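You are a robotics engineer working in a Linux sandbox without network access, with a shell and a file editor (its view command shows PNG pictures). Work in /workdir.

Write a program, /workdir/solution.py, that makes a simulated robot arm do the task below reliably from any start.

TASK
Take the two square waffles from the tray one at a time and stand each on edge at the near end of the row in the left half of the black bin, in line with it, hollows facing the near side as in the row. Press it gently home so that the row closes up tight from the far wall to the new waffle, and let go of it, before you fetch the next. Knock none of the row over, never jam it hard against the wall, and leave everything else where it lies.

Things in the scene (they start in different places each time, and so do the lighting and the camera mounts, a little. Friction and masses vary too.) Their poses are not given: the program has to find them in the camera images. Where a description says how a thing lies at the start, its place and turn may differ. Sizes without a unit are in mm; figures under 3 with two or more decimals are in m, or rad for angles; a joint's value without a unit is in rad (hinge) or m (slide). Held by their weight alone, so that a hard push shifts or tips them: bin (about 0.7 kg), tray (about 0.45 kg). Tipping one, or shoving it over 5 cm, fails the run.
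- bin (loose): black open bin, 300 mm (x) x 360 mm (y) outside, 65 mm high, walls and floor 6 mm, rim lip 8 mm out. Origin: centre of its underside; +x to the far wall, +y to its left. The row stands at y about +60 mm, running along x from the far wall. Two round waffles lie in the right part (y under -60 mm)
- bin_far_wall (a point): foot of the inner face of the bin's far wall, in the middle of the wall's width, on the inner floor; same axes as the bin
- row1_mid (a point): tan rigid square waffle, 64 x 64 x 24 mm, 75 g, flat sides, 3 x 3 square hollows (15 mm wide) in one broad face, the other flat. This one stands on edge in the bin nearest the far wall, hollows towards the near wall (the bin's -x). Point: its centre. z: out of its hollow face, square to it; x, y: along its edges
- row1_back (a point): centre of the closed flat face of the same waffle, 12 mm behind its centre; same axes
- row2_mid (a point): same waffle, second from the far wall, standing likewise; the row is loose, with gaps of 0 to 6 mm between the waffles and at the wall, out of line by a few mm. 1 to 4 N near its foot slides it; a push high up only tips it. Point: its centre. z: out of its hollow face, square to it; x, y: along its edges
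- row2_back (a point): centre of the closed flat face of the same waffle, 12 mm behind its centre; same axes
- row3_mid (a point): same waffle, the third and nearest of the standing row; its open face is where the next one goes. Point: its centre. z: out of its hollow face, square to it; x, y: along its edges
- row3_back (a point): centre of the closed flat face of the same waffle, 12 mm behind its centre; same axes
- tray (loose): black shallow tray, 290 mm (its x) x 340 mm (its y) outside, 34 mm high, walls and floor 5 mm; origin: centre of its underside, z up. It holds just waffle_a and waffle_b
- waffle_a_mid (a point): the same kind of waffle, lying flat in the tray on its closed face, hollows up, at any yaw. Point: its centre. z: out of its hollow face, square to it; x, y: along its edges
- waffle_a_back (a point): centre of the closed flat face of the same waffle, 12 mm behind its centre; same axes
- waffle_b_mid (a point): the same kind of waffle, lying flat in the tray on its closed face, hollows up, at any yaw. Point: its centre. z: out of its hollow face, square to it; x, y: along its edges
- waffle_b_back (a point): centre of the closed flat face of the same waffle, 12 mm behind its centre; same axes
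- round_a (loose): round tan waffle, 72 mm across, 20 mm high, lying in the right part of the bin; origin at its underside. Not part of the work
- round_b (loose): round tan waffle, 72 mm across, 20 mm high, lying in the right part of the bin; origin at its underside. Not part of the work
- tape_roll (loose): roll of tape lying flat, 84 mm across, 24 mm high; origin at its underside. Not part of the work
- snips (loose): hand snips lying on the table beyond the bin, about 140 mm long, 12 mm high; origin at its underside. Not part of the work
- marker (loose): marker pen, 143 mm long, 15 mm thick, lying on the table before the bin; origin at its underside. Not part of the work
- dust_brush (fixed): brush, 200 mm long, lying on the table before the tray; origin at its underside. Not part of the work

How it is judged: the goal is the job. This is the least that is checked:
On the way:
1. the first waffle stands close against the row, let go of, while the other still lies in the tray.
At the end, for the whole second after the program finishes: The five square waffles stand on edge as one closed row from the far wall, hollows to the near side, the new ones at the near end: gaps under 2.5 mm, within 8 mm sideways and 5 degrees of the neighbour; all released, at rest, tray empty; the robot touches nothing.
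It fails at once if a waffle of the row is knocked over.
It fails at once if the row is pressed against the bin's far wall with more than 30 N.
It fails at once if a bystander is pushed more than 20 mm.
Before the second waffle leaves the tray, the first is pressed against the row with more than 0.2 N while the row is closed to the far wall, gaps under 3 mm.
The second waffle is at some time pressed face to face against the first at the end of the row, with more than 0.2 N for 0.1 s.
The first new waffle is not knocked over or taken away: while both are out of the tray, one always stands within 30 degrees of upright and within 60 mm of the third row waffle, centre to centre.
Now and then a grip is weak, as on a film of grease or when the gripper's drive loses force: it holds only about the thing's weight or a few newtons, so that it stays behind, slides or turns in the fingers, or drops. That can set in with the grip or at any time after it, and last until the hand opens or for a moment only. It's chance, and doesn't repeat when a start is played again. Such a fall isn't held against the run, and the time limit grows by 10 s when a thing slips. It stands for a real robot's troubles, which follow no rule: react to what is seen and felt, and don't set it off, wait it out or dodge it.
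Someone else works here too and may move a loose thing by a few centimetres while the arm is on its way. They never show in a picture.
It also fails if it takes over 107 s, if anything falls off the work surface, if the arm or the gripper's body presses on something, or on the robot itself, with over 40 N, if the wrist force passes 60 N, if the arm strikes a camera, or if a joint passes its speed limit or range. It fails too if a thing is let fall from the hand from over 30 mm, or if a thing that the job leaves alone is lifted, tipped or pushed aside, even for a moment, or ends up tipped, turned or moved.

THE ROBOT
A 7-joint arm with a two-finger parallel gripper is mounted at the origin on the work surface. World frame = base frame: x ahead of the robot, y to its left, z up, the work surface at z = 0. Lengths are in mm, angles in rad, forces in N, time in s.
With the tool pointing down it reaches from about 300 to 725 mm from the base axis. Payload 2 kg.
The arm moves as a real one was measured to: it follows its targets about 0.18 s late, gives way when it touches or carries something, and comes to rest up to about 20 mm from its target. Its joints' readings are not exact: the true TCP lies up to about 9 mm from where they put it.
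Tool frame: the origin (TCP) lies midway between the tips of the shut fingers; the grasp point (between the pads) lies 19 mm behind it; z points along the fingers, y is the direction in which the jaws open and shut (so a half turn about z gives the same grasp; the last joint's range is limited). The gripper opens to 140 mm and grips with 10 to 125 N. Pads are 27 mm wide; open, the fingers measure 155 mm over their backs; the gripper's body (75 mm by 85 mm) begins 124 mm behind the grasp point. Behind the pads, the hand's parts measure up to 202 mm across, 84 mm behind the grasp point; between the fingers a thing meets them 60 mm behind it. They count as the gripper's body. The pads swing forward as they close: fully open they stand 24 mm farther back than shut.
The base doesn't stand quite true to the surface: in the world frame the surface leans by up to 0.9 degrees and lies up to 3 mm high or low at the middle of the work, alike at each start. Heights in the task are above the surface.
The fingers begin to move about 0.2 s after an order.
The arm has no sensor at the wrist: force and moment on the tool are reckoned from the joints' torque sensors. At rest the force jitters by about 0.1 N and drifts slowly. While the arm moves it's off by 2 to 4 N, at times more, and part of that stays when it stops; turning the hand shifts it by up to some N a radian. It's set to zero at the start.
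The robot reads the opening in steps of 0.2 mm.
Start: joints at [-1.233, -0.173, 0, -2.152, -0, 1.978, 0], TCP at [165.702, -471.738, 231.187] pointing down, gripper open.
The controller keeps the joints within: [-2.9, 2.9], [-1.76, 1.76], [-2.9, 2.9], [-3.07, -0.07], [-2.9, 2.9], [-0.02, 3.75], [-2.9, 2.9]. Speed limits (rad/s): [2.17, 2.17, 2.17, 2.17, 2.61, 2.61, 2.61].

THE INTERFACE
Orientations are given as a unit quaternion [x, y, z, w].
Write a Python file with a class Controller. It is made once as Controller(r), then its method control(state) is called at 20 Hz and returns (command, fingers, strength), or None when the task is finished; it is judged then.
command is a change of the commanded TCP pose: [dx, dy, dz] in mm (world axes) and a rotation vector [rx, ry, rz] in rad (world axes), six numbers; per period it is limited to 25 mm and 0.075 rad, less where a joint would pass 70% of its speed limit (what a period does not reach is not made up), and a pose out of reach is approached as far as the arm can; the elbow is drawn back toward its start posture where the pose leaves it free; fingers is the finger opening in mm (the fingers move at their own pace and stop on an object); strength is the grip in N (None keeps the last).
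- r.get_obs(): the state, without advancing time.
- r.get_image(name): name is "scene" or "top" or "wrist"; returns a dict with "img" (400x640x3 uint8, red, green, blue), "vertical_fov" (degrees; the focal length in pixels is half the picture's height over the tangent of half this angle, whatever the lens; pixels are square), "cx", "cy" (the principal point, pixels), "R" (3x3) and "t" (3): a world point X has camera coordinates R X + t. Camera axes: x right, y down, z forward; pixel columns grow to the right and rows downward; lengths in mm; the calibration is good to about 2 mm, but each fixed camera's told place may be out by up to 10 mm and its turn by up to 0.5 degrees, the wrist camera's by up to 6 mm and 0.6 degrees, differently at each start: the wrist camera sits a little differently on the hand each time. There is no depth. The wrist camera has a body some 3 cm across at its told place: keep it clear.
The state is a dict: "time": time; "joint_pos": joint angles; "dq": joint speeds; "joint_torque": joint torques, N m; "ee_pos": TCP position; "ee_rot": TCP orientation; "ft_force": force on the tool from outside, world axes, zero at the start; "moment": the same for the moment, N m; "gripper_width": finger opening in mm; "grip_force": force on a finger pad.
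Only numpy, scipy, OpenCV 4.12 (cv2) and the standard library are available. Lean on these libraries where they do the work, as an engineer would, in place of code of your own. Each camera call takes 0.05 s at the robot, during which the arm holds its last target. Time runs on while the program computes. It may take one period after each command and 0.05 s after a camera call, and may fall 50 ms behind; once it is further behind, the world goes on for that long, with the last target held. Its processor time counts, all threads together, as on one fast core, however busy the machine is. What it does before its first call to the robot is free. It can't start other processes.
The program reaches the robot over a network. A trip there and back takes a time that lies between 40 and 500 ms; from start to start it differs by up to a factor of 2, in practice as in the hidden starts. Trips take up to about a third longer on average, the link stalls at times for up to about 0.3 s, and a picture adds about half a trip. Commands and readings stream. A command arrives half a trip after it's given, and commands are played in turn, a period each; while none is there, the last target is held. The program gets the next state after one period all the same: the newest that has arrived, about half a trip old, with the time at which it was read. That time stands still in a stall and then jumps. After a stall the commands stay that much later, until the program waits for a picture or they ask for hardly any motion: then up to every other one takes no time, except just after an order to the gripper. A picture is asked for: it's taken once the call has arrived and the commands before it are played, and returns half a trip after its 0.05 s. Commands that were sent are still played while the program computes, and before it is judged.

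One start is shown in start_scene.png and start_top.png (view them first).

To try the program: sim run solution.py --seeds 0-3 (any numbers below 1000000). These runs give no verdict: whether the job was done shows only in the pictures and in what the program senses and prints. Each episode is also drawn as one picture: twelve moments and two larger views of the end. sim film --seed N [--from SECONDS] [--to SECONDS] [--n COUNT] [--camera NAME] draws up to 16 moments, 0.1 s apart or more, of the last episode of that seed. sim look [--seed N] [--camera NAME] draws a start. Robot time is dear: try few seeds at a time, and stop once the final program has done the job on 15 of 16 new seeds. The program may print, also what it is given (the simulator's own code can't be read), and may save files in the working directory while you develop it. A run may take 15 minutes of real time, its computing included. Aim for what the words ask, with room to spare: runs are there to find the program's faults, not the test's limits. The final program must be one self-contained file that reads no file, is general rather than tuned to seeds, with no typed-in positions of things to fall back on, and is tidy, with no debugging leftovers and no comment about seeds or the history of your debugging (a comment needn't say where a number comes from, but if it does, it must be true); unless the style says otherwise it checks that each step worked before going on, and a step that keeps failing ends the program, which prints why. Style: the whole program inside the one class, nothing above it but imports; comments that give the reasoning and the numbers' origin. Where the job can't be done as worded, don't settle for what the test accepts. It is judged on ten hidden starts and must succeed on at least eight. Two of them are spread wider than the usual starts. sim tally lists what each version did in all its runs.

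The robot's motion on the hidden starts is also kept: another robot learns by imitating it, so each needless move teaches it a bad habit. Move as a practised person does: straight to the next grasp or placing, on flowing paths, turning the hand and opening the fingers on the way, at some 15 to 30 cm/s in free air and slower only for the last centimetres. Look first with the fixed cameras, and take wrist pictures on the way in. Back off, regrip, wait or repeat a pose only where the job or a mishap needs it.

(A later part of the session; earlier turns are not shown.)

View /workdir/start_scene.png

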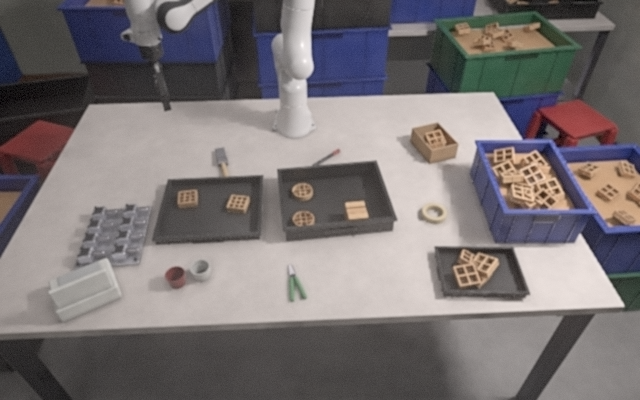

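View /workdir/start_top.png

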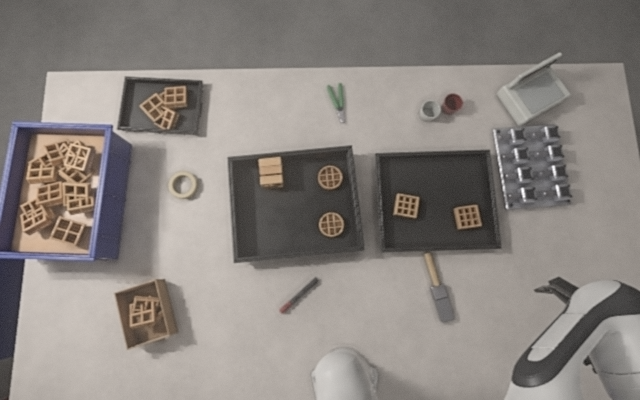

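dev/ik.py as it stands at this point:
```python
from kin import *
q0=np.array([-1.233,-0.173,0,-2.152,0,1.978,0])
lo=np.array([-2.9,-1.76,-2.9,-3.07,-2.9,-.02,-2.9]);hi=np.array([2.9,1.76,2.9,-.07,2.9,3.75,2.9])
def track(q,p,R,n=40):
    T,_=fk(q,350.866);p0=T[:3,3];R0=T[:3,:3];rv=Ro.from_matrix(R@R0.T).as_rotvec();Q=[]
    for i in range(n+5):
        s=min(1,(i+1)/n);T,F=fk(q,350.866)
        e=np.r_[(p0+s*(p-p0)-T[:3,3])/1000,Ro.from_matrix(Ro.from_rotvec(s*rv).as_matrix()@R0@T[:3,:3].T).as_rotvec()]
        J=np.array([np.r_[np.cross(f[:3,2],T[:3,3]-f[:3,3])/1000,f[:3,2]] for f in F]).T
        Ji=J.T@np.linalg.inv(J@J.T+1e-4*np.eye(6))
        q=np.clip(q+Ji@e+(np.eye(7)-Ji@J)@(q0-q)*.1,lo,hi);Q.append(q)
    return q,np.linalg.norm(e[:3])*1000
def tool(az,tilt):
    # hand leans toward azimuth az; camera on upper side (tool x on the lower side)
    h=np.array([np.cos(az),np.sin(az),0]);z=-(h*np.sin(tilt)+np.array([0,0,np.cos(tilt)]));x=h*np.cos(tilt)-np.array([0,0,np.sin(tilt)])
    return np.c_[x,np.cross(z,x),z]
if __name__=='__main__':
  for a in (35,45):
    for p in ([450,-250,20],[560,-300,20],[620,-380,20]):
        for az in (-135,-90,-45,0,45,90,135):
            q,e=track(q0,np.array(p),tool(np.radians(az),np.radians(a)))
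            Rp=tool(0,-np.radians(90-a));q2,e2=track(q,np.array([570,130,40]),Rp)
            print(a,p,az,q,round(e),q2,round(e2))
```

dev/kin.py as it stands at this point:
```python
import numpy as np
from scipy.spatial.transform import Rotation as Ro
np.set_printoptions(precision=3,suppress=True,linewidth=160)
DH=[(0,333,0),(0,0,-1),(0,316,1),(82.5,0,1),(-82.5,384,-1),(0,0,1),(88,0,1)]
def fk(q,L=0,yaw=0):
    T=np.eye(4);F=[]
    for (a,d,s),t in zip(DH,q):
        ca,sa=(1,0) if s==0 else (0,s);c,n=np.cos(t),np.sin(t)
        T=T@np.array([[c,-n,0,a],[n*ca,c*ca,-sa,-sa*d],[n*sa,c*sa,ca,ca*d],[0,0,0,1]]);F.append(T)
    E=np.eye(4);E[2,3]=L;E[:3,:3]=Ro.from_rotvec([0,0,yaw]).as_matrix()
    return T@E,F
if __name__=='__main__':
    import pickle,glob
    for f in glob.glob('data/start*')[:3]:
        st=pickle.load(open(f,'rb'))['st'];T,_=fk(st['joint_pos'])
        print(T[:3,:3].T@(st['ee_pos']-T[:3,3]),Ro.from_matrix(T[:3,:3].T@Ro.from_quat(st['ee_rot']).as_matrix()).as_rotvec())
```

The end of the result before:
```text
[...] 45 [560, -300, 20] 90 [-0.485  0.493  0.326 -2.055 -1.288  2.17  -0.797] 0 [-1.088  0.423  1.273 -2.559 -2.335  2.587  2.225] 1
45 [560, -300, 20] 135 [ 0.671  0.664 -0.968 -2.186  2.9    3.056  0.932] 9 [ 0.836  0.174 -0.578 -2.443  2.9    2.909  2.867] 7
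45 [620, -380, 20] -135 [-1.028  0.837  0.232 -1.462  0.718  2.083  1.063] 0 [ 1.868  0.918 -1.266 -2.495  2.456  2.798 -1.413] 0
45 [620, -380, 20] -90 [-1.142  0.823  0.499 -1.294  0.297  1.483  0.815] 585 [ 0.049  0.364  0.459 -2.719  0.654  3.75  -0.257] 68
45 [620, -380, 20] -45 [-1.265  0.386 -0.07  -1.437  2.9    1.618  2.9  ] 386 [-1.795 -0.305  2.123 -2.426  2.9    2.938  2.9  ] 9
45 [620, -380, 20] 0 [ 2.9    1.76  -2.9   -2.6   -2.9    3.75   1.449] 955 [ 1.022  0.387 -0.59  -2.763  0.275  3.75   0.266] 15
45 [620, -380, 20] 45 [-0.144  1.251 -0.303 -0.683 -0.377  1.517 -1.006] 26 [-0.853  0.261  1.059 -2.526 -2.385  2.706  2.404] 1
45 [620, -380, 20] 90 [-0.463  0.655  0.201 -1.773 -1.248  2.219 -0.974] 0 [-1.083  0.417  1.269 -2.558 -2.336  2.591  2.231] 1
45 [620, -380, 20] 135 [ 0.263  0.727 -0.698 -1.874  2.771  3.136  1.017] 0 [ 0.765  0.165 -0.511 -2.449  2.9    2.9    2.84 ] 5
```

```bash
cd /workdir/dev; cat > ik2.py <<'E'
from ik import *
from scipy.optimize import least_squares
def ik(p,R,q):
    q=q.copy()
    for i in range(200):
        T,F=fk(q,350.866)
        e=np.r_[(p-T[:3,3])/1000,Ro.from_matrix(R@T[:3,:3].T).as_rotvec()]
        J=np.array([np.r_[np.cross(f[:3,2],T[:3,3]-f[:3,3])/1000,f[:3,2]] for f in F]).T
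        Ji=np.linalg.pinv(J);d=Ji@e+(np.eye(7)-Ji@J)@(q0-q)*.1
        q=q+d*min(1,.2/abs(d).max())
    return q,np.linalg.svd(J)[1][-1]
if __name__=='__main__':
  for x in (500,540,580,620):
    for yaw in (-12,0,12):
        for t in (25,30,35,40):
            print(x,yaw,t,*ik(np.array([x,130,45]),tool(np.radians(yaw),-np.radians(t)),np.array([.2,.3,0,-2.5,0,3.3,.2])))
  for a in (55,60):
    for p in ([450,-250,20],[560,-300,20],[620,-380,20]):
        for az in (-150,-135,-110,-90,-70,45,70,90,110,135):
            q,e=track(q0,np.array(p),tool(np.radians(az),np.radians(a)))
            print(a,p,az,q,round(e))
E
python ik2.py; cd ..; python - <<'E'
import pickle,glob,numpy as np
for f,px in zip(sorted(glob.glob('data/start*')),[(135,135),(188,185),(232,165),(186,92),(231,145),(123,165)]):
    c=pickle.load(open(f,'rb'))['top'];F=200/np.tan(np.radians(c['vertical_fov']/2))
    u,v=px[0]/2.5+190,px[1]/2.5+110;d=c['R'].T@[(u-c['cx'])/F,(v-c['cy'])/F,1];o=-c['R'].T@c['t'];print(o+d*(70-o[2])/d[2])
E
```

```text
500 -12 25 [ 2.03   0.378 -1.496 -2.707  0.639  3.031  0.183] 0.0651440907444223
500 -12 30 [ 2.009  0.385 -1.398 -2.755  0.728  3.176  0.168] 0.0605036262799628
500 -12 35 [ 0.047  0.258  0.691 -2.601  1.438  3.775 -0.651] 0.08315993529596483
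500 -12 40 [ 0.153  0.298  0.609 -2.688  1.231  3.894 -0.395] 0.10324538301417656
500 0 25 [ 2.023  0.247 -1.519 -2.727  0.791  3.109 -0.232] 0.042614584723339156
500 0 30 [-0.15   0.14   0.777 -2.609  1.519  3.526 -1.004] 0.037581709273096175
500 0 35 [-0.033  0.126  0.646 -2.796  0.975  3.632 -0.437] 0.06829612085517801
500 0 40 [-0.012  0.203  0.616 -2.864  0.783  3.828 -0.252] 0.11083310904835195
500 12 25 [-0.369 -0.049  0.646 -2.802  0.03   3.198  0.044] 0.015470198110972116
500 12 30 [-0.51  -0.018  0.837 -2.867  0.201  3.379 -0.087] 0.017096772379407838
500 12 35 [-0.366  0.056  0.714 -2.918  0.258  3.582 -0.142] 0.05555201051048789
500 12 40 [-0.295  0.158  0.646 -2.955  0.264  3.8   -0.168] 0.09112399209184131
540 -12 25 [-0.383  0.079  0.603 -2.537 -1.023  2.886  1.382] 0.07273608624019513
540 -12 30 [ 1.75   0.368 -1.255 -2.668  0.47   3.175  0.32 ] 0.0648371581685859
540 -12 35 [ 1.677  0.396 -1.066 -2.669  0.852  3.317  0.055] 0.055571690663562566
540 -12 40 [ 0.167  0.343  0.531 -2.57   1.239  3.856 -0.497] 0.10076559724576187
540 0 25 [-0.393  0.073  0.542 -2.58  -0.971  3.025  1.086] 0.04864189837467737
540 0 30 [ 1.441  0.191 -0.966 -2.683  0.707  3.288 -0.203] 0.02988643964718358
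540 0 35 [ 0.077  0.19   0.485 -2.667  1.024  3.594 -0.555] 0.060653720429380865
540 0 40 [ 0.03   0.249  0.516 -2.75   0.781  3.776 -0.328] 0.10626195237408988
540 12 25 [-0.345  0.064  0.486 -2.653 -0.524  3.146  0.448] 0.024996391835711288
540 12 30 [ 0.052  0.078  0.303 -2.727  0.479  3.343 -0.356] 0.02847807758776325
540 12 35 [-0.233  0.132  0.561 -2.796  0.324  3.538 -0.246] 0.07240014008800792
540 12 40 [-0.25   0.211  0.567 -2.841  0.266  3.74  -0.22 ] 0.106885286827034
580 -12 25 [-0.274  0.173  0.486 -2.417 -1.001  2.849  1.329] 0.09488017786446029
580 -12 30 [ 1.479  0.362 -1.097 -2.567  0.17   3.158  0.518] 0.0751958674975727
580 -12 35 [ 1.504  0.43  -0.996 -2.585  0.625  3.286  0.202] 0.07337433914961176
580 -12 40 [ 0.184  0.396  0.463 -2.44   1.273  3.816 -0.61 ] 0.09512713734913283
580 0 25 [-0.265  0.162  0.414 -2.465 -0.911  2.99   1.008] 0.06782791351360566
580 0 30 [ 1.155  0.231 -0.806 -2.604  0.281  3.257  0.117] 0.04859964234988078
580 0 35 [ 0.226  0.249  0.294 -2.532  1.089  3.534 -0.664] 0.04840395731278491
580 0 40 [ 0.095  0.296  0.407 -2.632  0.791  3.717 -0.394] 0.09813166356589068
580 12 25 [-0.247  0.154  0.383 -2.529 -0.508  3.102  0.413] 0.05053763952157206
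580 12 30 [ 0.254  0.148  0.006 -2.624  0.169  3.297 -0.123] 0.04703489592078004
580 12 35 [-0.096  0.196  0.399 -2.674  0.336  3.486 -0.29 ] 0.078513809080817
580 12 40 [-0.193  0.264  0.483 -2.723  0.267  3.678 -0.259] 0.11560109423078341
620 -12 25 [-0.181  0.258  0.389 -2.298 -0.943  2.823  1.251] 0.11597671021004821
620 -12 30 [-0.275  0.265  0.479 -2.312 -1.29   2.827  1.567] 0.10844142715741492
620 -12 35 [ 1.334  0.465 -0.918 -2.485  0.424  3.252  0.334] 0.09361355282112029
620 -12 40 [ 0.192  0.458  0.416 -2.294  1.334  3.782 -0.745] 0.08826020452126898
620 0 25 [-0.168  0.244  0.321 -2.35  -0.812  2.962  0.903] 0.08871460536598168
620 0 30 [ 0.848  0.272 -0.611 -2.484 -0.133  3.215  0.429] 0.07577204278135262
620 0 35 [ 0.727  0.3   -0.308 -2.488  0.728  3.393 -0.303] 0.05156270005721546
620 0 40 [ 0.19   0.344  0.274 -2.51   0.803  3.646 -0.442] 0.08745650571609412
620 12 25 [-0.214  0.242  0.351 -2.401 -0.476  3.054  0.366] 0.07894485944813114
620 12 30 [ 0.178  0.226  0.003 -2.498 -0.135  3.248  0.108] 0.06915836227295702
620 12 35 [ 0.033  0.257  0.233 -2.554  0.274  3.427 -0.257] 0.08283391148114218
620 12 40 [-0.125  0.317  0.392 -2.602  0.259  3.614 -0.279] 0.11756652918750264
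55 [450, -250, 20] -150 [-1.176  0.322  0.186 -2.43   1.318  2.199  0.491] 0
55 [450, -250, 20] -135 [-1.194  0.445  0.191 -2.221  1.014  2.066  0.561] 0
55 [450, -250, 20] -110 [-1.138  0.676  0.2   -1.807  0.641  1.784  0.607] 0
55 [450, -250, 20] -90 [-1.034  0.883  0.207 -1.422  0.424  1.517  0.58 ] 0
55 [450, -250, 20] -70 [-0.885  1.131  0.204 -0.947  0.245  1.207  0.493] 0
55 [450, -250, 20] 45 [-0.281  0.756  0.248 -1.654 -0.805  1.555 -0.464] 0
55 [450, -250, 20] 70 [-0.35   0.533  0.362 -2.091 -1.105  1.803 -0.477] 0
55 [450, -250, 20] 90 [-0.458  0.368  0.447 -2.396 -1.408  1.998 -0.461] 0
55 [450, -250, 20] 110 [-1.94  -1.119  2.103 -2.271  2.888  3.387  1.952] 0
55 [450, -250, 20] 135 [-0.848  0.016  0.528 -2.959  2.9    2.328 -0.123] 150
55 [560, -300, 20] -150 [-1.135  0.534  0.286 -2.099  1.26   2.288  0.683] 0
55 [560, -300, 20] -135 [-1.136  0.672  0.267 -1.856  0.95   2.09   0.768] 0
55 [560, -300, 20] -110 [-1.059  0.99   0.256 -1.265  0.59   1.664  0.826] 0
55 [560, -300, 20] -90 [-0.981  1.326  0.369 -0.602  0.264  1.211  0.837] 147
55 [560, -300, 20] -70 [-0.281  1.76   0.513 -0.07   0.014 -0.02   0.877] 99
55 [560, -300, 20] 45 [-0.124  1.153  0.021 -0.92  -0.725  1.394 -0.765] 0
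55 [560, -300, 20] 70 [-0.235  0.763  0.195 -1.657 -1.078  1.777 -0.687] 0
55 [560, -300, 20] 90 [-0.359  0.568  0.282 -2.031 -1.399  2.015 -0.646] 0
55 [560, -300, 20] 110 [-0.949  0.548  0.938 -2.968  2.9    1.46  -0.362] 292
55 [560, -300, 20] 135 [-0.544  0.262  0.176 -2.581  2.9    2.429 -0.247] 132
55 [620, -380, 20] -150 [-1.136  0.756  0.303 -1.731  1.07   2.26   0.89 ] 0
55 [620, -380, 20] -135 [-1.119  0.94   0.282 -1.39   0.802  1.983  0.965] 0
55 [620, -380, 20] -110 [-1.109  1.272  0.441 -0.784  0.33   1.504  1.02 ] 115
55 [620, -380, 20] -90 [-0.626  1.76   0.492 -0.07   0.064  0.662  1.022] 161
55 [620, -380, 20] -70 [ 2.9    1.76  -2.9   -3.07  -2.599  3.553 -0.412] 479
55 [620, -380, 20] 45 [-0.113  1.463 -0.329 -0.405 -0.424  1.315 -1.019] 98
55 [620, -380, 20] 70 [-0.214  0.954  0.053 -1.31  -1.03   1.813 -0.889] 0
55 [620, -380, 20] 90 [-0.348  0.71   0.148 -1.766 -1.387  2.102 -0.806] 0
55 [620, -380, 20] 110 [-0.     0.443 -0.263 -2.432  2.9    2.404 -0.301] 226
55 [620, -380, 20] 135 [ 0.099  0.571 -0.566 -2.105  2.9    2.774  0.119] 35
60 [450, -250, 20] -150 [-1.227  0.386  0.183 -2.404  1.331  2.118  0.422] 0
60 [450, -250, 20] -135 [-1.238  0.513  0.195 -2.18   1.028  1.994  0.513] 0
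60 [450, -250, 20] -110 [-1.169  0.755  0.208 -1.734  0.654  1.707  0.592] 0
60 [450, -250, 20] -90 [-1.053  0.985  0.217 -1.298  0.437  1.416  0.589] 0
60 [450, -250, 20] -70 [-0.88   1.379  0.257 -0.554  0.237  0.985  0.554] 2
60 [450, -250, 20] 45 [-0.216  0.834  0.208 -1.568 -0.817  1.474 -0.463] 0
60 [450, -250, 20] 70 [-0.278  0.599  0.328 -2.041 -1.125  1.721 -0.439] 0
60 [450, -250, 20] 90 [-0.38   0.433  0.419 -2.368 -1.434  1.896 -0.396] 0
60 [450, -250, 20] 110 [-1.325  1.76  -2.9   -3.07  -1.745  0.496 -1.486] 561
60 [450, -250, 20] 135 [-0.827  0.047  0.553 -3.05   2.9    2.129 -0.07 ] 191
60 [560, -300, 20] -150 [-1.182  0.585  0.293 -2.081  1.299  2.216  0.608] 0
60 [560, -300, 20] -135 [-1.18   0.731  0.28  -1.819  0.978  2.027  0.72 ] 0
60 [560, -300, 20] -110 [-1.087  1.083  0.278 -1.161  0.606  1.582  0.826] 0
60 [560, -300, 20] -90 [-1.061  1.252  0.406 -0.835  0.261  1.278  0.816] 133
60 [560, -300, 20] -70 [-2.567 -1.76   0.895 -3.07  -1.383  3.75  -2.9  ] 831
60 [560, -300, 20] 45 [-0.056  1.316 -0.077 -0.689 -0.7    1.285 -0.831] 1
60 [560, -300, 20] 70 [-0.17   0.822  0.158 -1.606 -1.101  1.712 -0.661] 0
60 [560, -300, 20] 90 [-0.293  0.615  0.253 -2.01  -1.437  1.935 -0.585] 0
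60 [560, -300, 20] 110 [-1.609  0.772  1.437 -3.07   2.9    1.166 -0.59 ] 511
60 [560, -300, 20] 135 [-0.767  0.287  0.417 -2.682  2.9    2.217 -0.235] 175
60 [620, -380, 20] -150 [-1.184  0.804  0.324 -1.712  1.118  2.204  0.817] 0
60 [620, -380, 20] -135 [-1.159  1.003  0.307 -1.343  0.832  1.928  0.928] 0
60 [620, -380, 20] -110 [-1.186  1.334  0.728 -0.79   0.162  1.507  1.035] 62
60 [620, -380, 20] -90 [ 2.9   -0.564 -2.9   -0.07  -2.9    3.349  2.105] 1058
60 [620, -380, 20] -70 [-2.9   -0.966  0.878 -0.07   1.587  3.75   1.32 ] 729
60 [620, -380, 20] 45 [ 0.08   0.616 -0.253 -1.981 -0.494  1.882 -0.655] 74
60 [620, -380, 20] 70 [-0.157  1.015  0.011 -1.258 -1.053  1.76  -0.865] 0
60 [620, -380, 20] 90 [-0.289  0.748  0.117 -1.753 -1.437  2.037 -0.737] 0
60 [620, -380, 20] 110 [-1.202  0.549  0.938 -2.74   2.9    1.814 -0.509] 362
60 [620, -380, 20] 135 [-0.485  0.46   0.027 -2.291  2.9    2.452 -0.208] 108
[599.17669335 312.90645488  70.        ]
[542.60773507 227.3397084   70.        ]
[569.62965733 183.58387812  70.        ]
[631.74497274 262.41528421  70.        ]
[585.25191771 201.34812177  70.        ]
[556.28505768 307.73508241  70.        ]
```

```bash
cd /workdir/dev; cat > ik3.py <<'E'
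from ik2 import *
for x,y in ((480,180),(480,310),(540,240),(600,180),(600,310)):
    for yaw in (-10,10):
        for t in (30,40,45):
            R=tool(np.radians(yaw),-np.radians(t))
            print(x,y,yaw,t,*ik(np.array([x,y,45]),R,np.array([0,.2,.5,-2.5,-1.5,2.6,1.7])),'|',*ik(np.array([x,y,45]),R@np.diag([-1,-1,1]),np.array([0,.2,.5,-2.5,-1.5,2.6,-1.4])))
E
python ik3.py
cat > probe1.py <<'E'
import numpy as np, pickle, sys
sys.path.insert(0,'/workdir/dev')
from scipy.spatial.transform import Rotation as Ro
DH=[(0,333,0),(0,0,-1),(0,316,1),(82.5,0,1),(-82.5,384,-1),(0,0,1),(88,0,1)]
def fk(q):
    T=np.eye(4)
    for (a,d,s),t in zip(DH,q):
        ca,sa=(1,0) if s==0 else (0,s);c,n=np.cos(t),np.sin(t)
        T=T@np.array([[c,-n,0,a],[n*ca,c*ca,-sa,-sa*d],[n*sa,c*sa,ca,ca*d],[0,0,0,1]])
    return T[:3,3]+350.866*T[:3,2],T[:3,:3]
def tool(az,tilt):
    az,tilt=np.radians([az,tilt])
    h=np.array([np.cos(az),np.sin(az),0]);z=-(h*np.sin(tilt)+np.array([0,0,np.cos(tilt)]));x=h*np.cos(tilt)-np.array([0,0,np.sin(tilt)])
    return np.c_[x,np.cross(z,x),z]
class Controller:
    def __init__(s,r):
        s.r=r;s.g=s.run();s.log=[];s.im=[];s.w=140
    def control(s,st):
        s.st=st
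        c=next(s.g,None)
        if c is None:
            pickle.dump((s.log,s.im),open('/workdir/data/p1.pkl','wb'));return None
        s.log.append((st,s.p.copy(),s.R.copy()))
        return c,s.w,40
    def go(s,p,R,T,lin=False):
        p0,R0=s.p,s.R;rv=Ro.from_matrix(R@R0.T).as_rotvec();n=int(T*20)
        for i in range(1,n+1):
            u=i/n
            if not lin:u=u*u*(3-2*u)
            pn=p0+u*(np.array(p)-p0);Rn=Ro.from_rotvec(u*rv).as_matrix()@R0
            c=np.r_[pn-s.p,Ro.from_matrix(Rn@s.R.T).as_rotvec()];s.p,s.R=pn,Rn
            yield c
    def wait(s,T):
        yield from s.go(s.p,s.R,T)
    def snap(s):
        s.im.append((s.r.get_image('wrist'),s.r.get_obs()))
    def run(s):
        s.p,s.R=fk([-1.233,-0.173,0,-2.152,0,1.978,0])
        s.w=90
        yield from s.go([560,-230,130],tool(-130,48),2.5)
        yield from s.wait(1.5);s.snap()
        yield from s.go([560,-230,80],s.R,1)
        yield from s.wait(1.5);s.snap()
        s.w=64
        yield from s.go([540,0,170],tool(0,0),2)
        yield from s.go([540,290,130],tool(0,-42),2.5)
        yield from s.wait(2);s.snap()
        yield from s.go([520,290,100],s.R,1)
        yield from s.wait(1.5);s.snap()
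        for d in ([20,0,0],[0,10,0],[0,0,10],[-20,0,0]):
            yield from s.go(s.p+d,s.R,2,True)
            yield from s.wait(1)
        s.w=0
        yield from s.wait(1.5);s.snap()
E
cd ..; sim run dev/probe1.py --seeds 0
```

```text
480 180 -10 30 [-0.503 -0.056  0.88  -2.66  -1.297  2.907  1.797] 0.05681000899554931 | [-0.42  -0.051  0.796 -2.659 -1.304  2.901 -1.34 ] 0.0614481134003657
480 180 -10 40 [-0.346 -0.043  0.815 -2.673 -1.79   2.763  2.346] 0.10225449239312345 | [-0.38  -0.044  0.849 -2.673 -1.79   2.764 -0.795] 0.10082495499485257
480 180 -10 45 [-0.316 -0.03   0.85  -2.699 -1.918  2.65   2.52 ] 0.11542574552581235 | [-0.348 -0.031  0.882 -2.699 -1.918  2.651 -0.621] 0.11267296394771555
480 180 10 30 [-0.506 -0.006  0.703 -2.624 -1.752  3.134  1.773] 0.04188260051415777 | [-0.517 -0.007  0.714 -2.624 -1.752  3.134 -1.368] 0.04192339245817481
480 180 10 40 [-0.266 -0.029  0.607 -2.621 -2.568  2.969  2.713] 0.08822008324736741 | [-0.379 -0.031  0.721 -2.619 -2.574  2.971 -0.419] 0.08302057018761755
480 180 10 45 [-0.178 -0.05   0.572 -2.69  -2.682  2.834  2.875] 0.11575404624812037 | [-0.324 -0.055  0.722 -2.688 -2.691  2.839 -0.249] 0.10379316642407355
480 310 -10 30 [-0.056  0.178  0.75  -2.419 -1.206  2.601  1.891] 0.11870978312366127 | [-0.191  0.207  0.888 -2.415 -1.24   2.569 -1.234] 0.11002762842034862
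480 310 -10 40 [-0.081  0.217  0.862 -2.453 -1.53   2.449  2.236] 0.129594480425676 | [-0.097  0.221  0.878 -2.453 -1.533  2.444 -0.905] 0.12806008020896062
480 310 -10 45 [-0.07   0.253  0.902 -2.47  -1.647  2.336  2.368] 0.1319215010054829 | [-0.041  0.244  0.873 -2.47  -1.642  2.346 -0.773] 0.13522428550871238
480 310 10 30 [-0.238  0.142  0.781 -2.494 -1.421  2.873  1.685] 0.08178295588400308 | [-0.318  0.155  0.863 -2.493 -1.434  2.857 -1.452] 0.0817376266125726
480 310 10 40 [-0.757  0.406  1.37  -2.558 -1.969  2.517  2.096] 0.08893179703080299 | [-0.298  0.15   0.902 -2.524 -1.953  2.752 -0.904] 0.12435195204507664
480 310 10 45 [-0.803  0.591  1.437 -2.62  -2.136  2.286  2.153] 0.10915008286284987 | [-0.283  0.153  0.933 -2.56  -2.114  2.649 -0.714] 0.1317519427360982
540 240 -10 30 [-0.184  0.193  0.662 -2.405 -1.277  2.71   1.772] 0.11483956784637638 | [-0.314  0.218  0.797 -2.401 -1.309  2.679 -1.356] 0.11223733271728675
540 240 -10 40 [-0.303  0.229  0.853 -2.447 -1.689  2.562  2.185] 0.13358493258362036 | [-0.249  0.216  0.796 -2.446 -1.682  2.577 -0.954] 0.13687022191611894
540 240 -10 45 [-0.335  0.263  0.931 -2.476 -1.83   2.444  2.332] 0.13353223738630318 | [-0.213  0.229  0.806 -2.473 -1.817  2.483 -0.798] 0.14671114047030562
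540 240 10 30 [-0.347  0.193  0.672 -2.446 -1.469  2.966  1.531] 0.07277619939008657 | [-0.426  0.207  0.754 -2.444 -1.484  2.948 -1.606] 0.07547948394536613
540 240 10 40 [-1.022  0.667  1.394 -2.538 -2.105  2.459  1.855] 0.12847060304179178 | [-0.468  0.211  0.844 -2.457 -2.156  2.85  -0.922] 0.11698908590012025
540 240 10 45 [-1.063  0.824  1.419 -2.603 -2.289  2.289  1.906] 0.14509548775882639 | [-0.479  0.208  0.894 -2.5   -2.355  2.746 -0.699] 0.12923465341825693
600 180 -10 30 [-0.228  0.257  0.536 -2.324 -1.293  2.785  1.625] 0.11459072766069645 | [-0.384  0.289  0.699 -2.318 -1.341  2.74  -1.497] 0.1186836447359881
600 180 -10 40 [-0.48   0.317  0.845 -2.369 -1.81   2.618  2.096] 0.14575273189032673 | [-0.336  0.277  0.694 -2.364 -1.794  2.668 -1.028] 0.14210629893949503
600 180 -10 45 [-0.569  0.367  0.972 -2.409 -1.982  2.485  2.244] 0.14545959239797063 | [-0.319  0.282  0.714 -2.396 -1.962  2.581 -0.845] 0.16145004516999775
600 180 10 30 [-0.263  0.257  0.425 -2.362 -1.332  3.061  1.257] 0.059498571667105045 | [-0.512  0.303  0.683 -2.351 -1.421  2.989 -1.84 ] 0.07281195801523511
600 180 10 40 [-1.102  0.75   1.302 -2.429 -2.133  2.55   1.672] 0.15280524469211015 | [-0.596  0.329  0.796 -2.337 -2.238  2.916 -1.044] 0.10786845928329918
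600 180 10 45 [-1.179  0.936  1.351 -2.496 -2.337  2.387  1.703] 0.17085613963971918 | [-0.655  0.338  0.884 -2.382 -2.482  2.81  -0.8  ] 0.12609595845190627
600 310 -10 30 [ 0.091  0.391  0.49  -2.116 -1.169  2.591  1.681] 0.17251403787027283 | [-0.09   0.443  0.691 -2.106 -1.258  2.518 -1.425] 0.17559781060844679
600 310 -10 40 [-0.023  0.429  0.666 -2.169 -1.579  2.46   2.052] 0.18696086453295152 | [-0.019  0.427  0.662 -2.169 -1.578  2.461 -1.09 ] 0.1870801752990986
600 310 -10 45 [-0.057  0.459  0.738 -2.198 -1.735  2.359  2.192] 0.18551071310788667 | [ 0.015  0.433  0.659 -2.197 -1.715  2.393 -0.943] 0.192478838021101
600 310 10 30 [-0.019  0.362  0.47  -2.2   -1.249  2.863  1.373] 0.1090121898164599 | [-0.239  0.422  0.708 -2.188 -1.355  2.775 -1.723] 0.12415650608998349
600 310 10 40 [-0.47   0.526  0.973 -2.248 -1.933  2.618  1.884] 0.15935691944215521 | [-0.209  0.403  0.689 -2.229 -1.903  2.758 -1.179] 0.1323134683084487
600 310 10 45 [-0.597  0.644  1.122 -2.306 -2.145  2.452  1.992] 0.1654055715490941 | [-0.223  0.408  0.728 -2.263 -2.124  2.679 -0.959] 0.152123888963135
seed 0: ran (31.75 s)
  peaks (forces smoothed over 0.04 s; joint_speed as a share of its limit): {'wrist_N': 1.13, 'joint_speed': 0.69}
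seed 0 drawn, picture: /workdir/pics/film_7_0.png
1 run
```

```bash
cd /workdir; python -c "import matplotlib" ; cat > dev/plot.py <<'E'
import cv2,numpy as np
def plot(panels,fn,W=1500,H=230):
    out=[]
    C=[(0,0,255),(0,160,0),(255,0,0),(0,160,200),(200,0,200),(160,160,0),(0,0,0)]
    for name,t,Y in panels:
        Y=np.asarray(Y,float).reshape(len(t),-1);t=np.asarray(t);im=np.full((H,W,3),255,np.uint8);lo,hi=np.nanmin(Y),np.nanmax(Y)+1e-9
        X=lambda a:60+(a-t[0])/(t[-1]-t[0])*(W-70);V=lambda a:H-18-(a-lo)/(hi-lo)*(H-30)
        def ticks(a,b,n):
            s=10**np.floor(np.log10((b-a)/n));s*=next(k for k in (1,2,5,10) if (b-a)/s/k<=n);return np.arange(np.ceil(a/s)*s,b,s)
        for v in ticks(lo,hi,9):
            cv2.line(im,(60,int(V(v))),(W,int(V(v))),(220,220,220));cv2.putText(im,'%.4g'%round(v,6),(2,int(V(v))+4),0,.4,(0,0,0))
        for v in ticks(t[0],t[-1],35):
            cv2.line(im,(int(X(v)),0),(int(X(v)),H),(220,220,220));cv2.putText(im,'%.4g'%v,(int(X(v))-6,H-3),0,.4,(0,0,0))
        for k in range(Y.shape[1]): cv2.polylines(im,[np.int32(np.c_[X(t),V(Y[:,k])]*16)],False,C[k%7],1,cv2.LINE_AA,4)
        cv2.putText(im,name,(70,14),0,.5,(0,0,0));out.append(im)
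    cv2.imwrite(fn,np.vstack(out))
E
cat > dev/v1.py <<'E'
from kin import *
from plot import *
import pickle
log,im=pickle.load(open('../data/p1.pkl','rb'))
t=np.array([l[0]['time'] for l in log]);g=lambda k:np.array([l[0][k] for l in log])
e=g('ee_pos')-np.array([l[1] for l in log]);er=np.degrees([(Ro.from_quat(l[0]['ee_rot'])*Ro.from_matrix(l[2]).inv()).as_rotvec() for l in log])
plot([('q',t,g('joint_pos')),('err',t,np.clip(e,-25,25)),('rot err',t,np.clip(er,-5,5)),('F',t,g('ft_force')),('w',t,g('gripper_width')),('pos',t,np.clip(g('ee_pos')-[520,290,100],-25,25))],'../pics/a.png')
cv2.imwrite('../pics/b.png',np.vstack([np.hstack([im[i][0]['img'],im[j][0]['img']]) for i,j in ((0,1),(2,3),(4,4))])[...,::-1])
for i,s in im: print(s['joint_pos'],s['ee_pos'])
E
cd dev; python v1.py
```

View /workdir/pics/a.png

View /workdir/pics/b.png

View /workdir/pics/film_7_0.png

```text
[-0.982  0.326  0.212 -2.018  0.878  2.026  0.925] [ 555.545 -230.626  126.278]
[-0.976  0.412  0.218 -2.025  0.896  2.1    0.891] [ 555.023 -229.46    76.177]
[-0.91  -0.37   1.449 -2.605 -0.567  3.173  1.329] [537.032 289.22  127.685]
[-0.965 -0.456  1.572 -2.671 -0.414  3.264  1.282] [516.198 289.672  97.946]
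[-0.947 -0.456  1.577 -2.661 -0.338  3.273  1.212] [520.024 304.639 108.768]
Traceback (most recent call last):
  File "<string>", line 1, in <module>
    import matplotlib
ModuleNotFoundError: No module named 'matplotlib'
```

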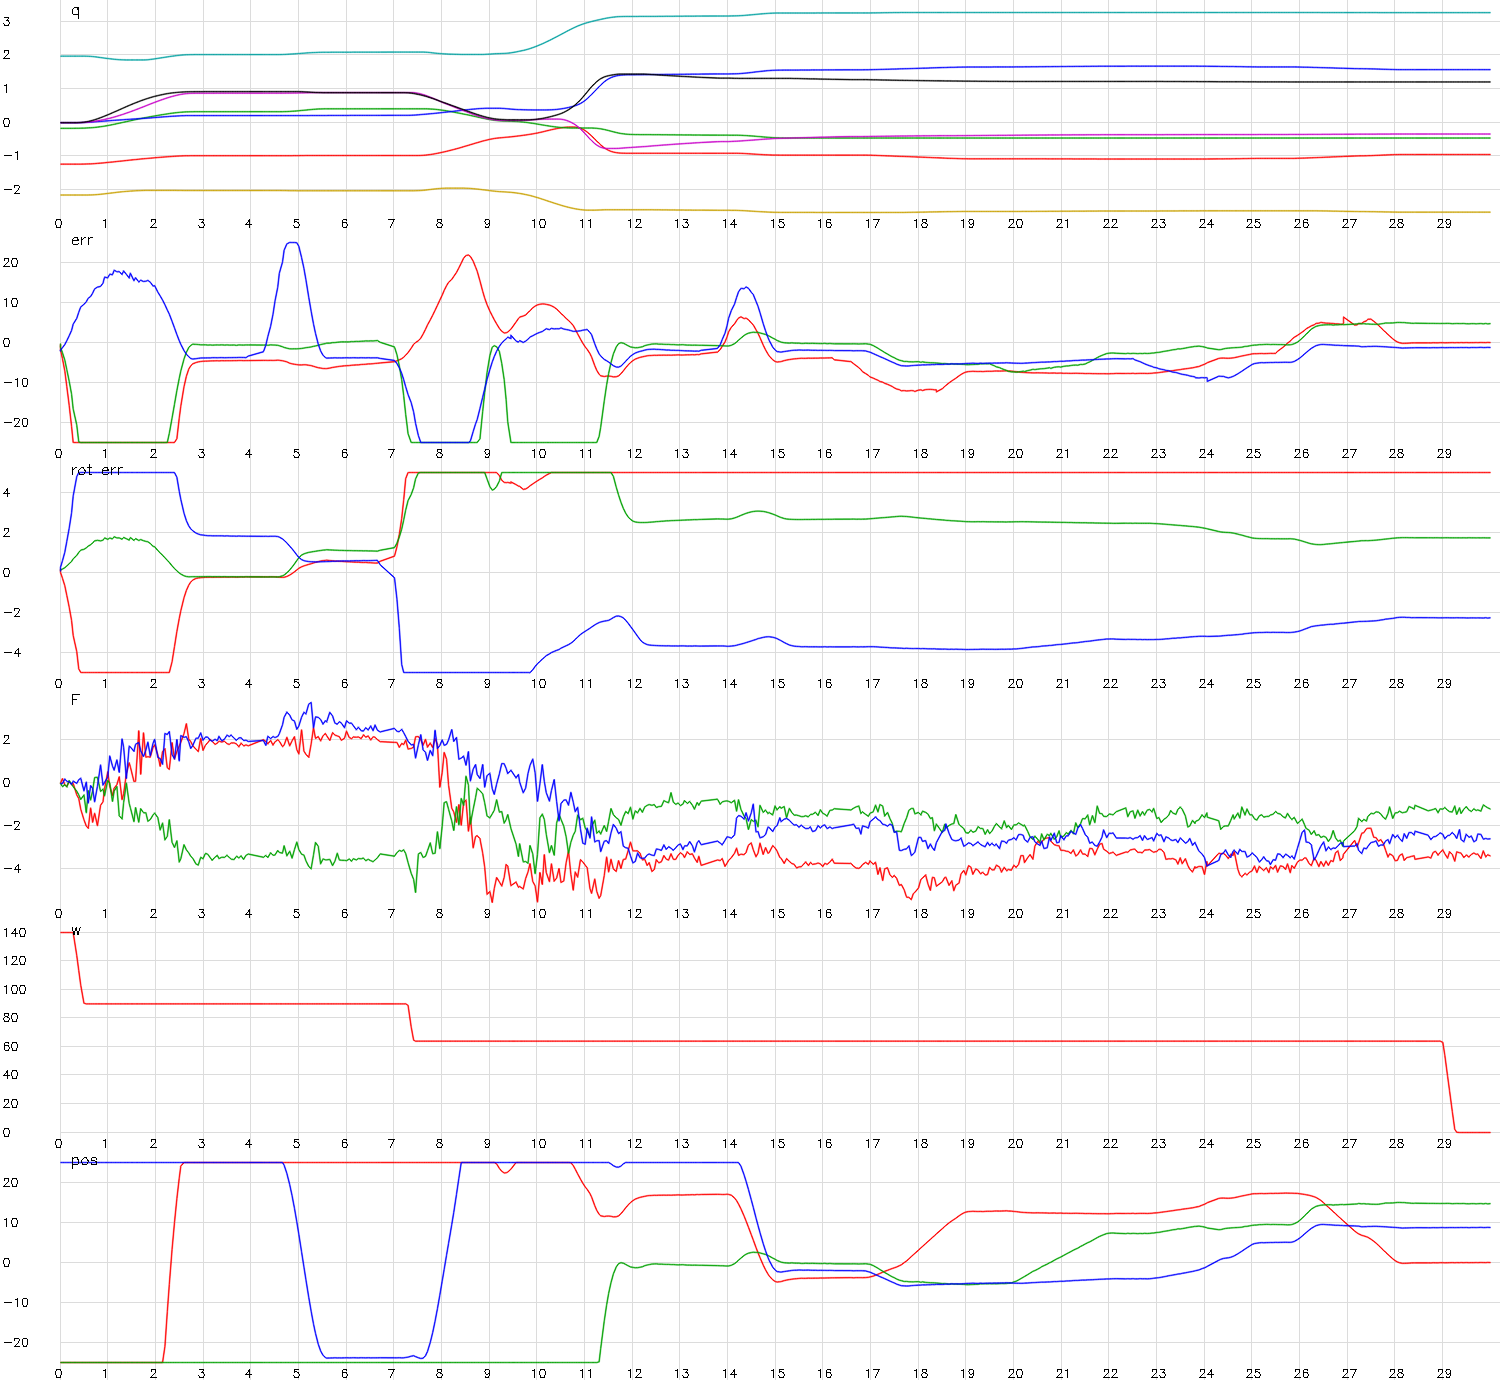

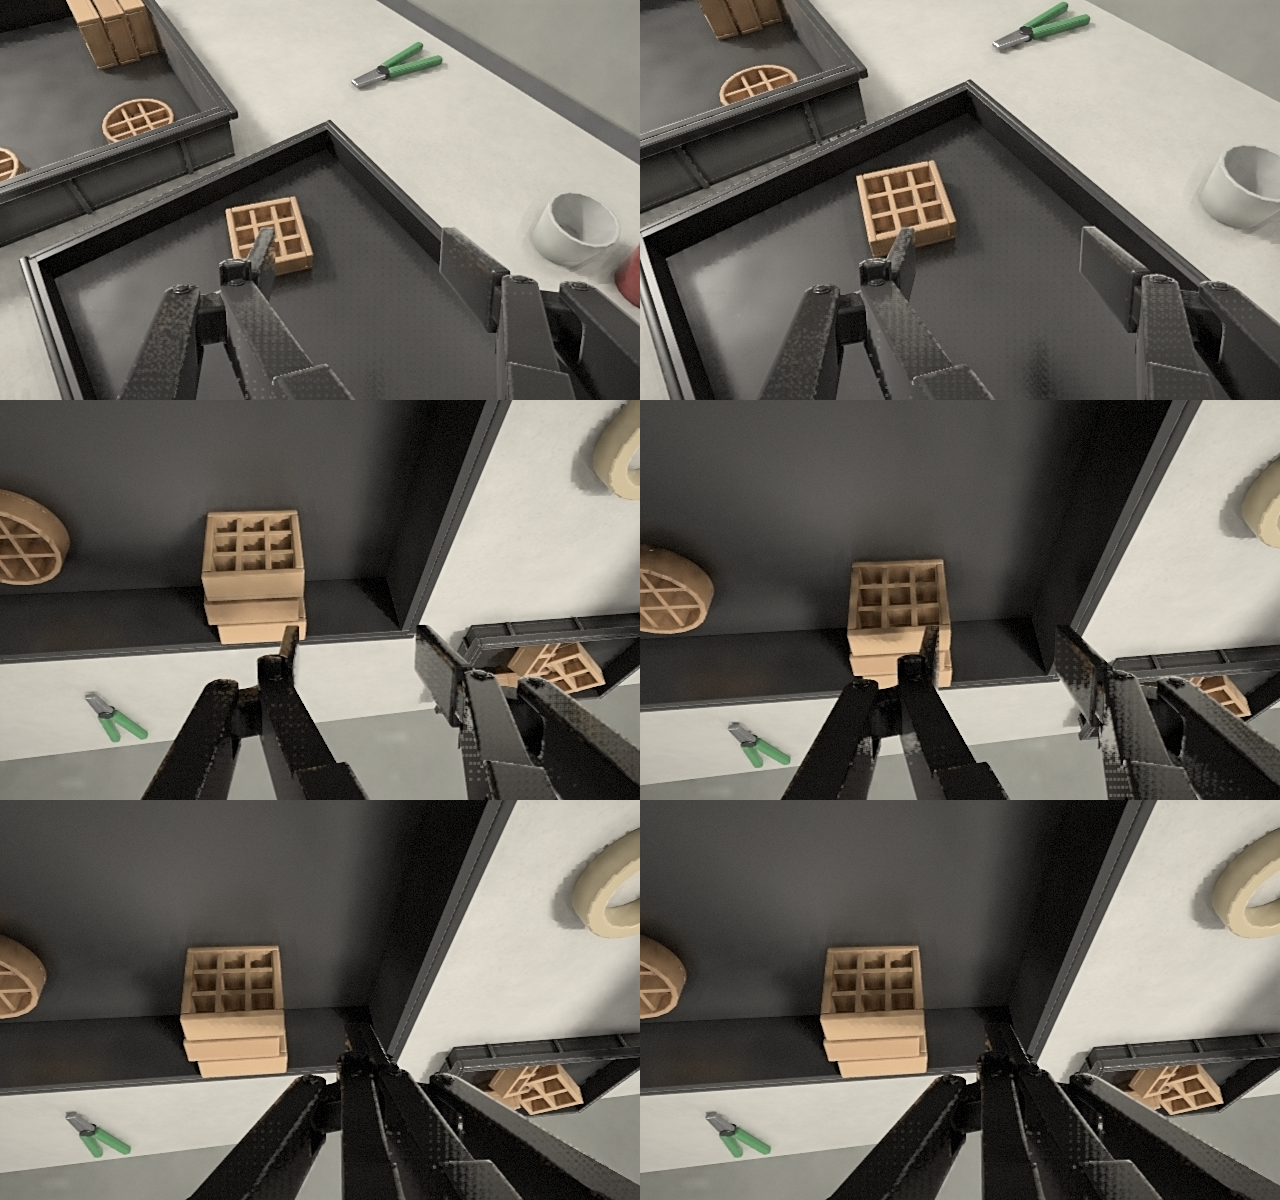

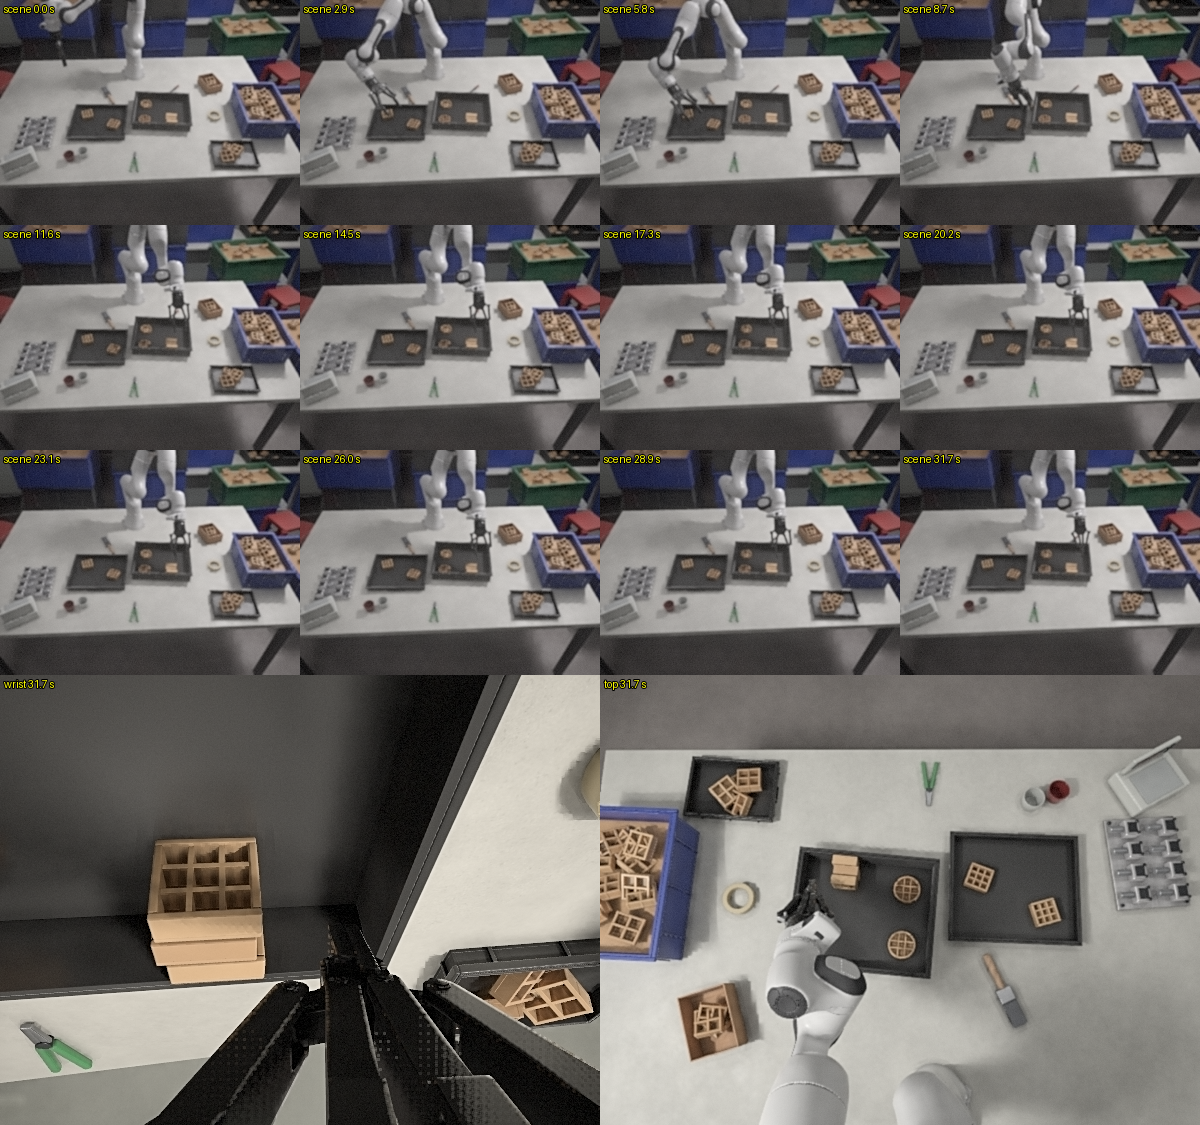

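```bash
cd /workdir/dev; cat > id1.py <<'E'
from ik import *
from plot import *
import pickle
log,im=pickle.load(open('../data/p1.pkl','rb'))
t=np.array([l[0]['time'] for l in log]);Qm=np.array([l[0]['joint_pos'] for l in log])
vm=np.array([2.17]*4+[2.61]*3)*.7*.05
def jac(q):
    T,F=fk(q,350.866)
    return T,np.array([np.r_[np.cross(f[:3,2],T[:3,3]-f[:3,3])/1000,f[:3,2]] for f in F]).T
def simq(log,k,lam=1e-4,W=np.ones(7),it=3):
    q=q0.copy();T,_=fk(q,350.866);pp,RR=T[:3,3],T[:3,:3];Q=[]
    for s,p,R in log:
        dp=p-pp;dr=Ro.from_matrix(R@RR.T).as_rotvec();pp,RR=p,R
        dr*=min(1,.075/(np.linalg.norm(dr)+1e-12))
        T,_=fk(q,350.866);pt=T[:3,3]+dp;Rt=Ro.from_rotvec(dr).as_matrix()@T[:3,:3];qa=q.copy()
        for i in range(it):
            T,J=jac(q);e=np.r_[(pt-T[:3,3])/1000,Ro.from_matrix(Rt@T[:3,:3].T).as_rotvec()]
            Ji=J.T@np.linalg.inv(J@J.T+lam*np.eye(6));q=q+Ji@e
            if i==0:q=q+(np.eye(7)-np.linalg.pinv(J)@J)@(W*(q0-q))*k
        q=qa+(q-qa)/max(1,abs((q-qa)/vm).max());Q.append(q)
    return np.array(Q)
if __name__=='__main__':
  for W in (np.ones(7),np.r_[0,0,1,0,0,0,0],np.r_[0,1,1,1,1,1,1]):
    for k in (0,.005,.01,.02,.05,.1,.3):
        Q=simq(log,k,W=W);print(W,k,np.sqrt(((Q[:-6]-Qm[6:])**2).mean()),Q[85]-Qm[85],Q[-1]-Qm[-1])
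E
python id1.py
```

```text
[1. 1. 1. 1. 1. 1. 1.] 0 0.20656266319603117 [-0.028  0.006  0.04  -0.018  0.014  0.042  0.012] [ 0.027 -0.016  0.07  -0.013  0.431 -0.014 -0.338]
[1. 1. 1. 1. 1. 1. 1.] 0.005 0.23746403470793598 [-0.028  0.006  0.04  -0.018  0.014  0.042  0.012] [ 0.024 -0.016  0.101 -0.008  0.569 -0.015 -0.45 ]
[1. 1. 1. 1. 1. 1. 1.] 0.01 0.2489090552849241 [-0.029  0.006  0.041 -0.018  0.013  0.042  0.012] [ 0.023 -0.017  0.107 -0.007  0.593 -0.015 -0.47 ]
[1. 1. 1. 1. 1. 1. 1.] 0.02 0.257041413038006 [-0.03   0.006  0.043 -0.018  0.013  0.043  0.012] [ 0.023 -0.017  0.108 -0.007  0.598 -0.015 -0.474]
[1. 1. 1. 1. 1. 1. 1.] 0.05 0.2627881692359732 [-0.033  0.006  0.045 -0.018  0.012  0.043  0.013] [ 0.023 -0.017  0.108 -0.007  0.597 -0.015 -0.473]
[1. 1. 1. 1. 1. 1. 1.] 0.1 0.2649771960814244 [-0.034  0.006  0.047 -0.018  0.012  0.043  0.013] [ 0.023 -0.017  0.108 -0.007  0.597 -0.015 -0.473]
[1. 1. 1. 1. 1. 1. 1.] 0.3 0.26661940396431466 [-0.035  0.006  0.047 -0.018  0.012  0.044  0.013] [ 0.023 -0.017  0.108 -0.007  0.596 -0.015 -0.473]
[0 0 1 0 0 0 0] 0 0.20656266319603117 [-0.028  0.006  0.04  -0.018  0.014  0.042  0.012] [ 0.027 -0.016  0.07  -0.013  0.431 -0.014 -0.338]
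[0 0 1 0 0 0 0] 0.005 0.09770034305106857 [ 0.005  0.003  0.004 -0.017  0.024  0.034  0.006] [ 0.015 -0.012 -0.032  0.006 -0.097 -0.019  0.092]
[0 0 1 0 0 0 0] 0.01 0.10962132127526349 [ 0.033  0.002 -0.027 -0.016  0.033  0.028  0.002] [-0.004  0.001 -0.067  0.04  -0.395 -0.032  0.339]
[0 0 1 0 0 0 0] 0.02 0.20257076305660293 [ 0.078 -0.    -0.075 -0.014  0.046  0.018 -0.005] [-0.02   0.034 -0.085  0.078 -0.631 -0.059  0.531]
[0 0 1 0 0 0 0] 0.05 0.7850348380238014 [ 0.153 -0.002 -0.156 -0.012  0.068  0.001 -0.016] [ 1.485  0.439 -1.575  0.16  -1.195 -0.42   0.863]
[0 0 1 0 0 0 0] 0.1 0.8048025098673615 [ 0.192 -0.002 -0.198 -0.011  0.08  -0.008 -0.022] [ 1.489  0.44  -1.577  0.161 -1.2   -0.422  0.869]
[0 0 1 0 0 0 0] 0.3 0.8160767970893782 [ 0.204 -0.002 -0.211 -0.01   0.083 -0.011 -0.024] [ 1.493  0.442 -1.577  0.162 -1.207 -0.425  0.879]
[0 1 1 1 1 1 1] 0 0.20656266319603117 [-0.028  0.006  0.04  -0.018  0.014  0.042  0.012] [ 0.027 -0.016  0.07  -0.013  0.431 -0.014 -0.338]
[0 1 1 1 1 1 1] 0.005 0.1999872837858337 [-0.002  0.004  0.011 -0.017  0.022  0.036  0.007] [ 0.025 -0.016  0.094 -0.01   0.536 -0.015 -0.423]
[0 1 1 1 1 1 1] 0.01 0.2084937060446172 [ 0.02   0.002 -0.012 -0.017  0.029  0.031  0.004] [ 0.024 -0.016  0.104 -0.008  0.58  -0.015 -0.459]
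[0 1 1 1 1 1 1] 0.02 0.2208151673063632 [ 0.051  0.001 -0.046 -0.015  0.038  0.024 -0.001] [ 0.027 -0.011  0.098 -0.008  0.591 -0.019 -0.474]
[0 1 1 1 1 1 1] 0.05 0.23496371886674444 [ 0.095 -0.001 -0.093 -0.014  0.051  0.014 -0.008] [ 0.03  -0.007  0.092 -0.009  0.587 -0.022 -0.476]
[0 1 1 1 1 1 1] 0.1 0.797120541962119 [ 0.11  -0.001 -0.109 -0.013  0.056  0.011 -0.01 ] [ 1.494  0.443 -1.575  0.163 -1.212 -0.427  0.884]
[0 1 1 1 1 1 1] 0.3 0.261122414697316 [ 0.111 -0.001 -0.11  -0.013  0.056  0.01  -0.01 ] [ 0.071  0.034  0.024 -0.008  0.571 -0.059 -0.506]
```

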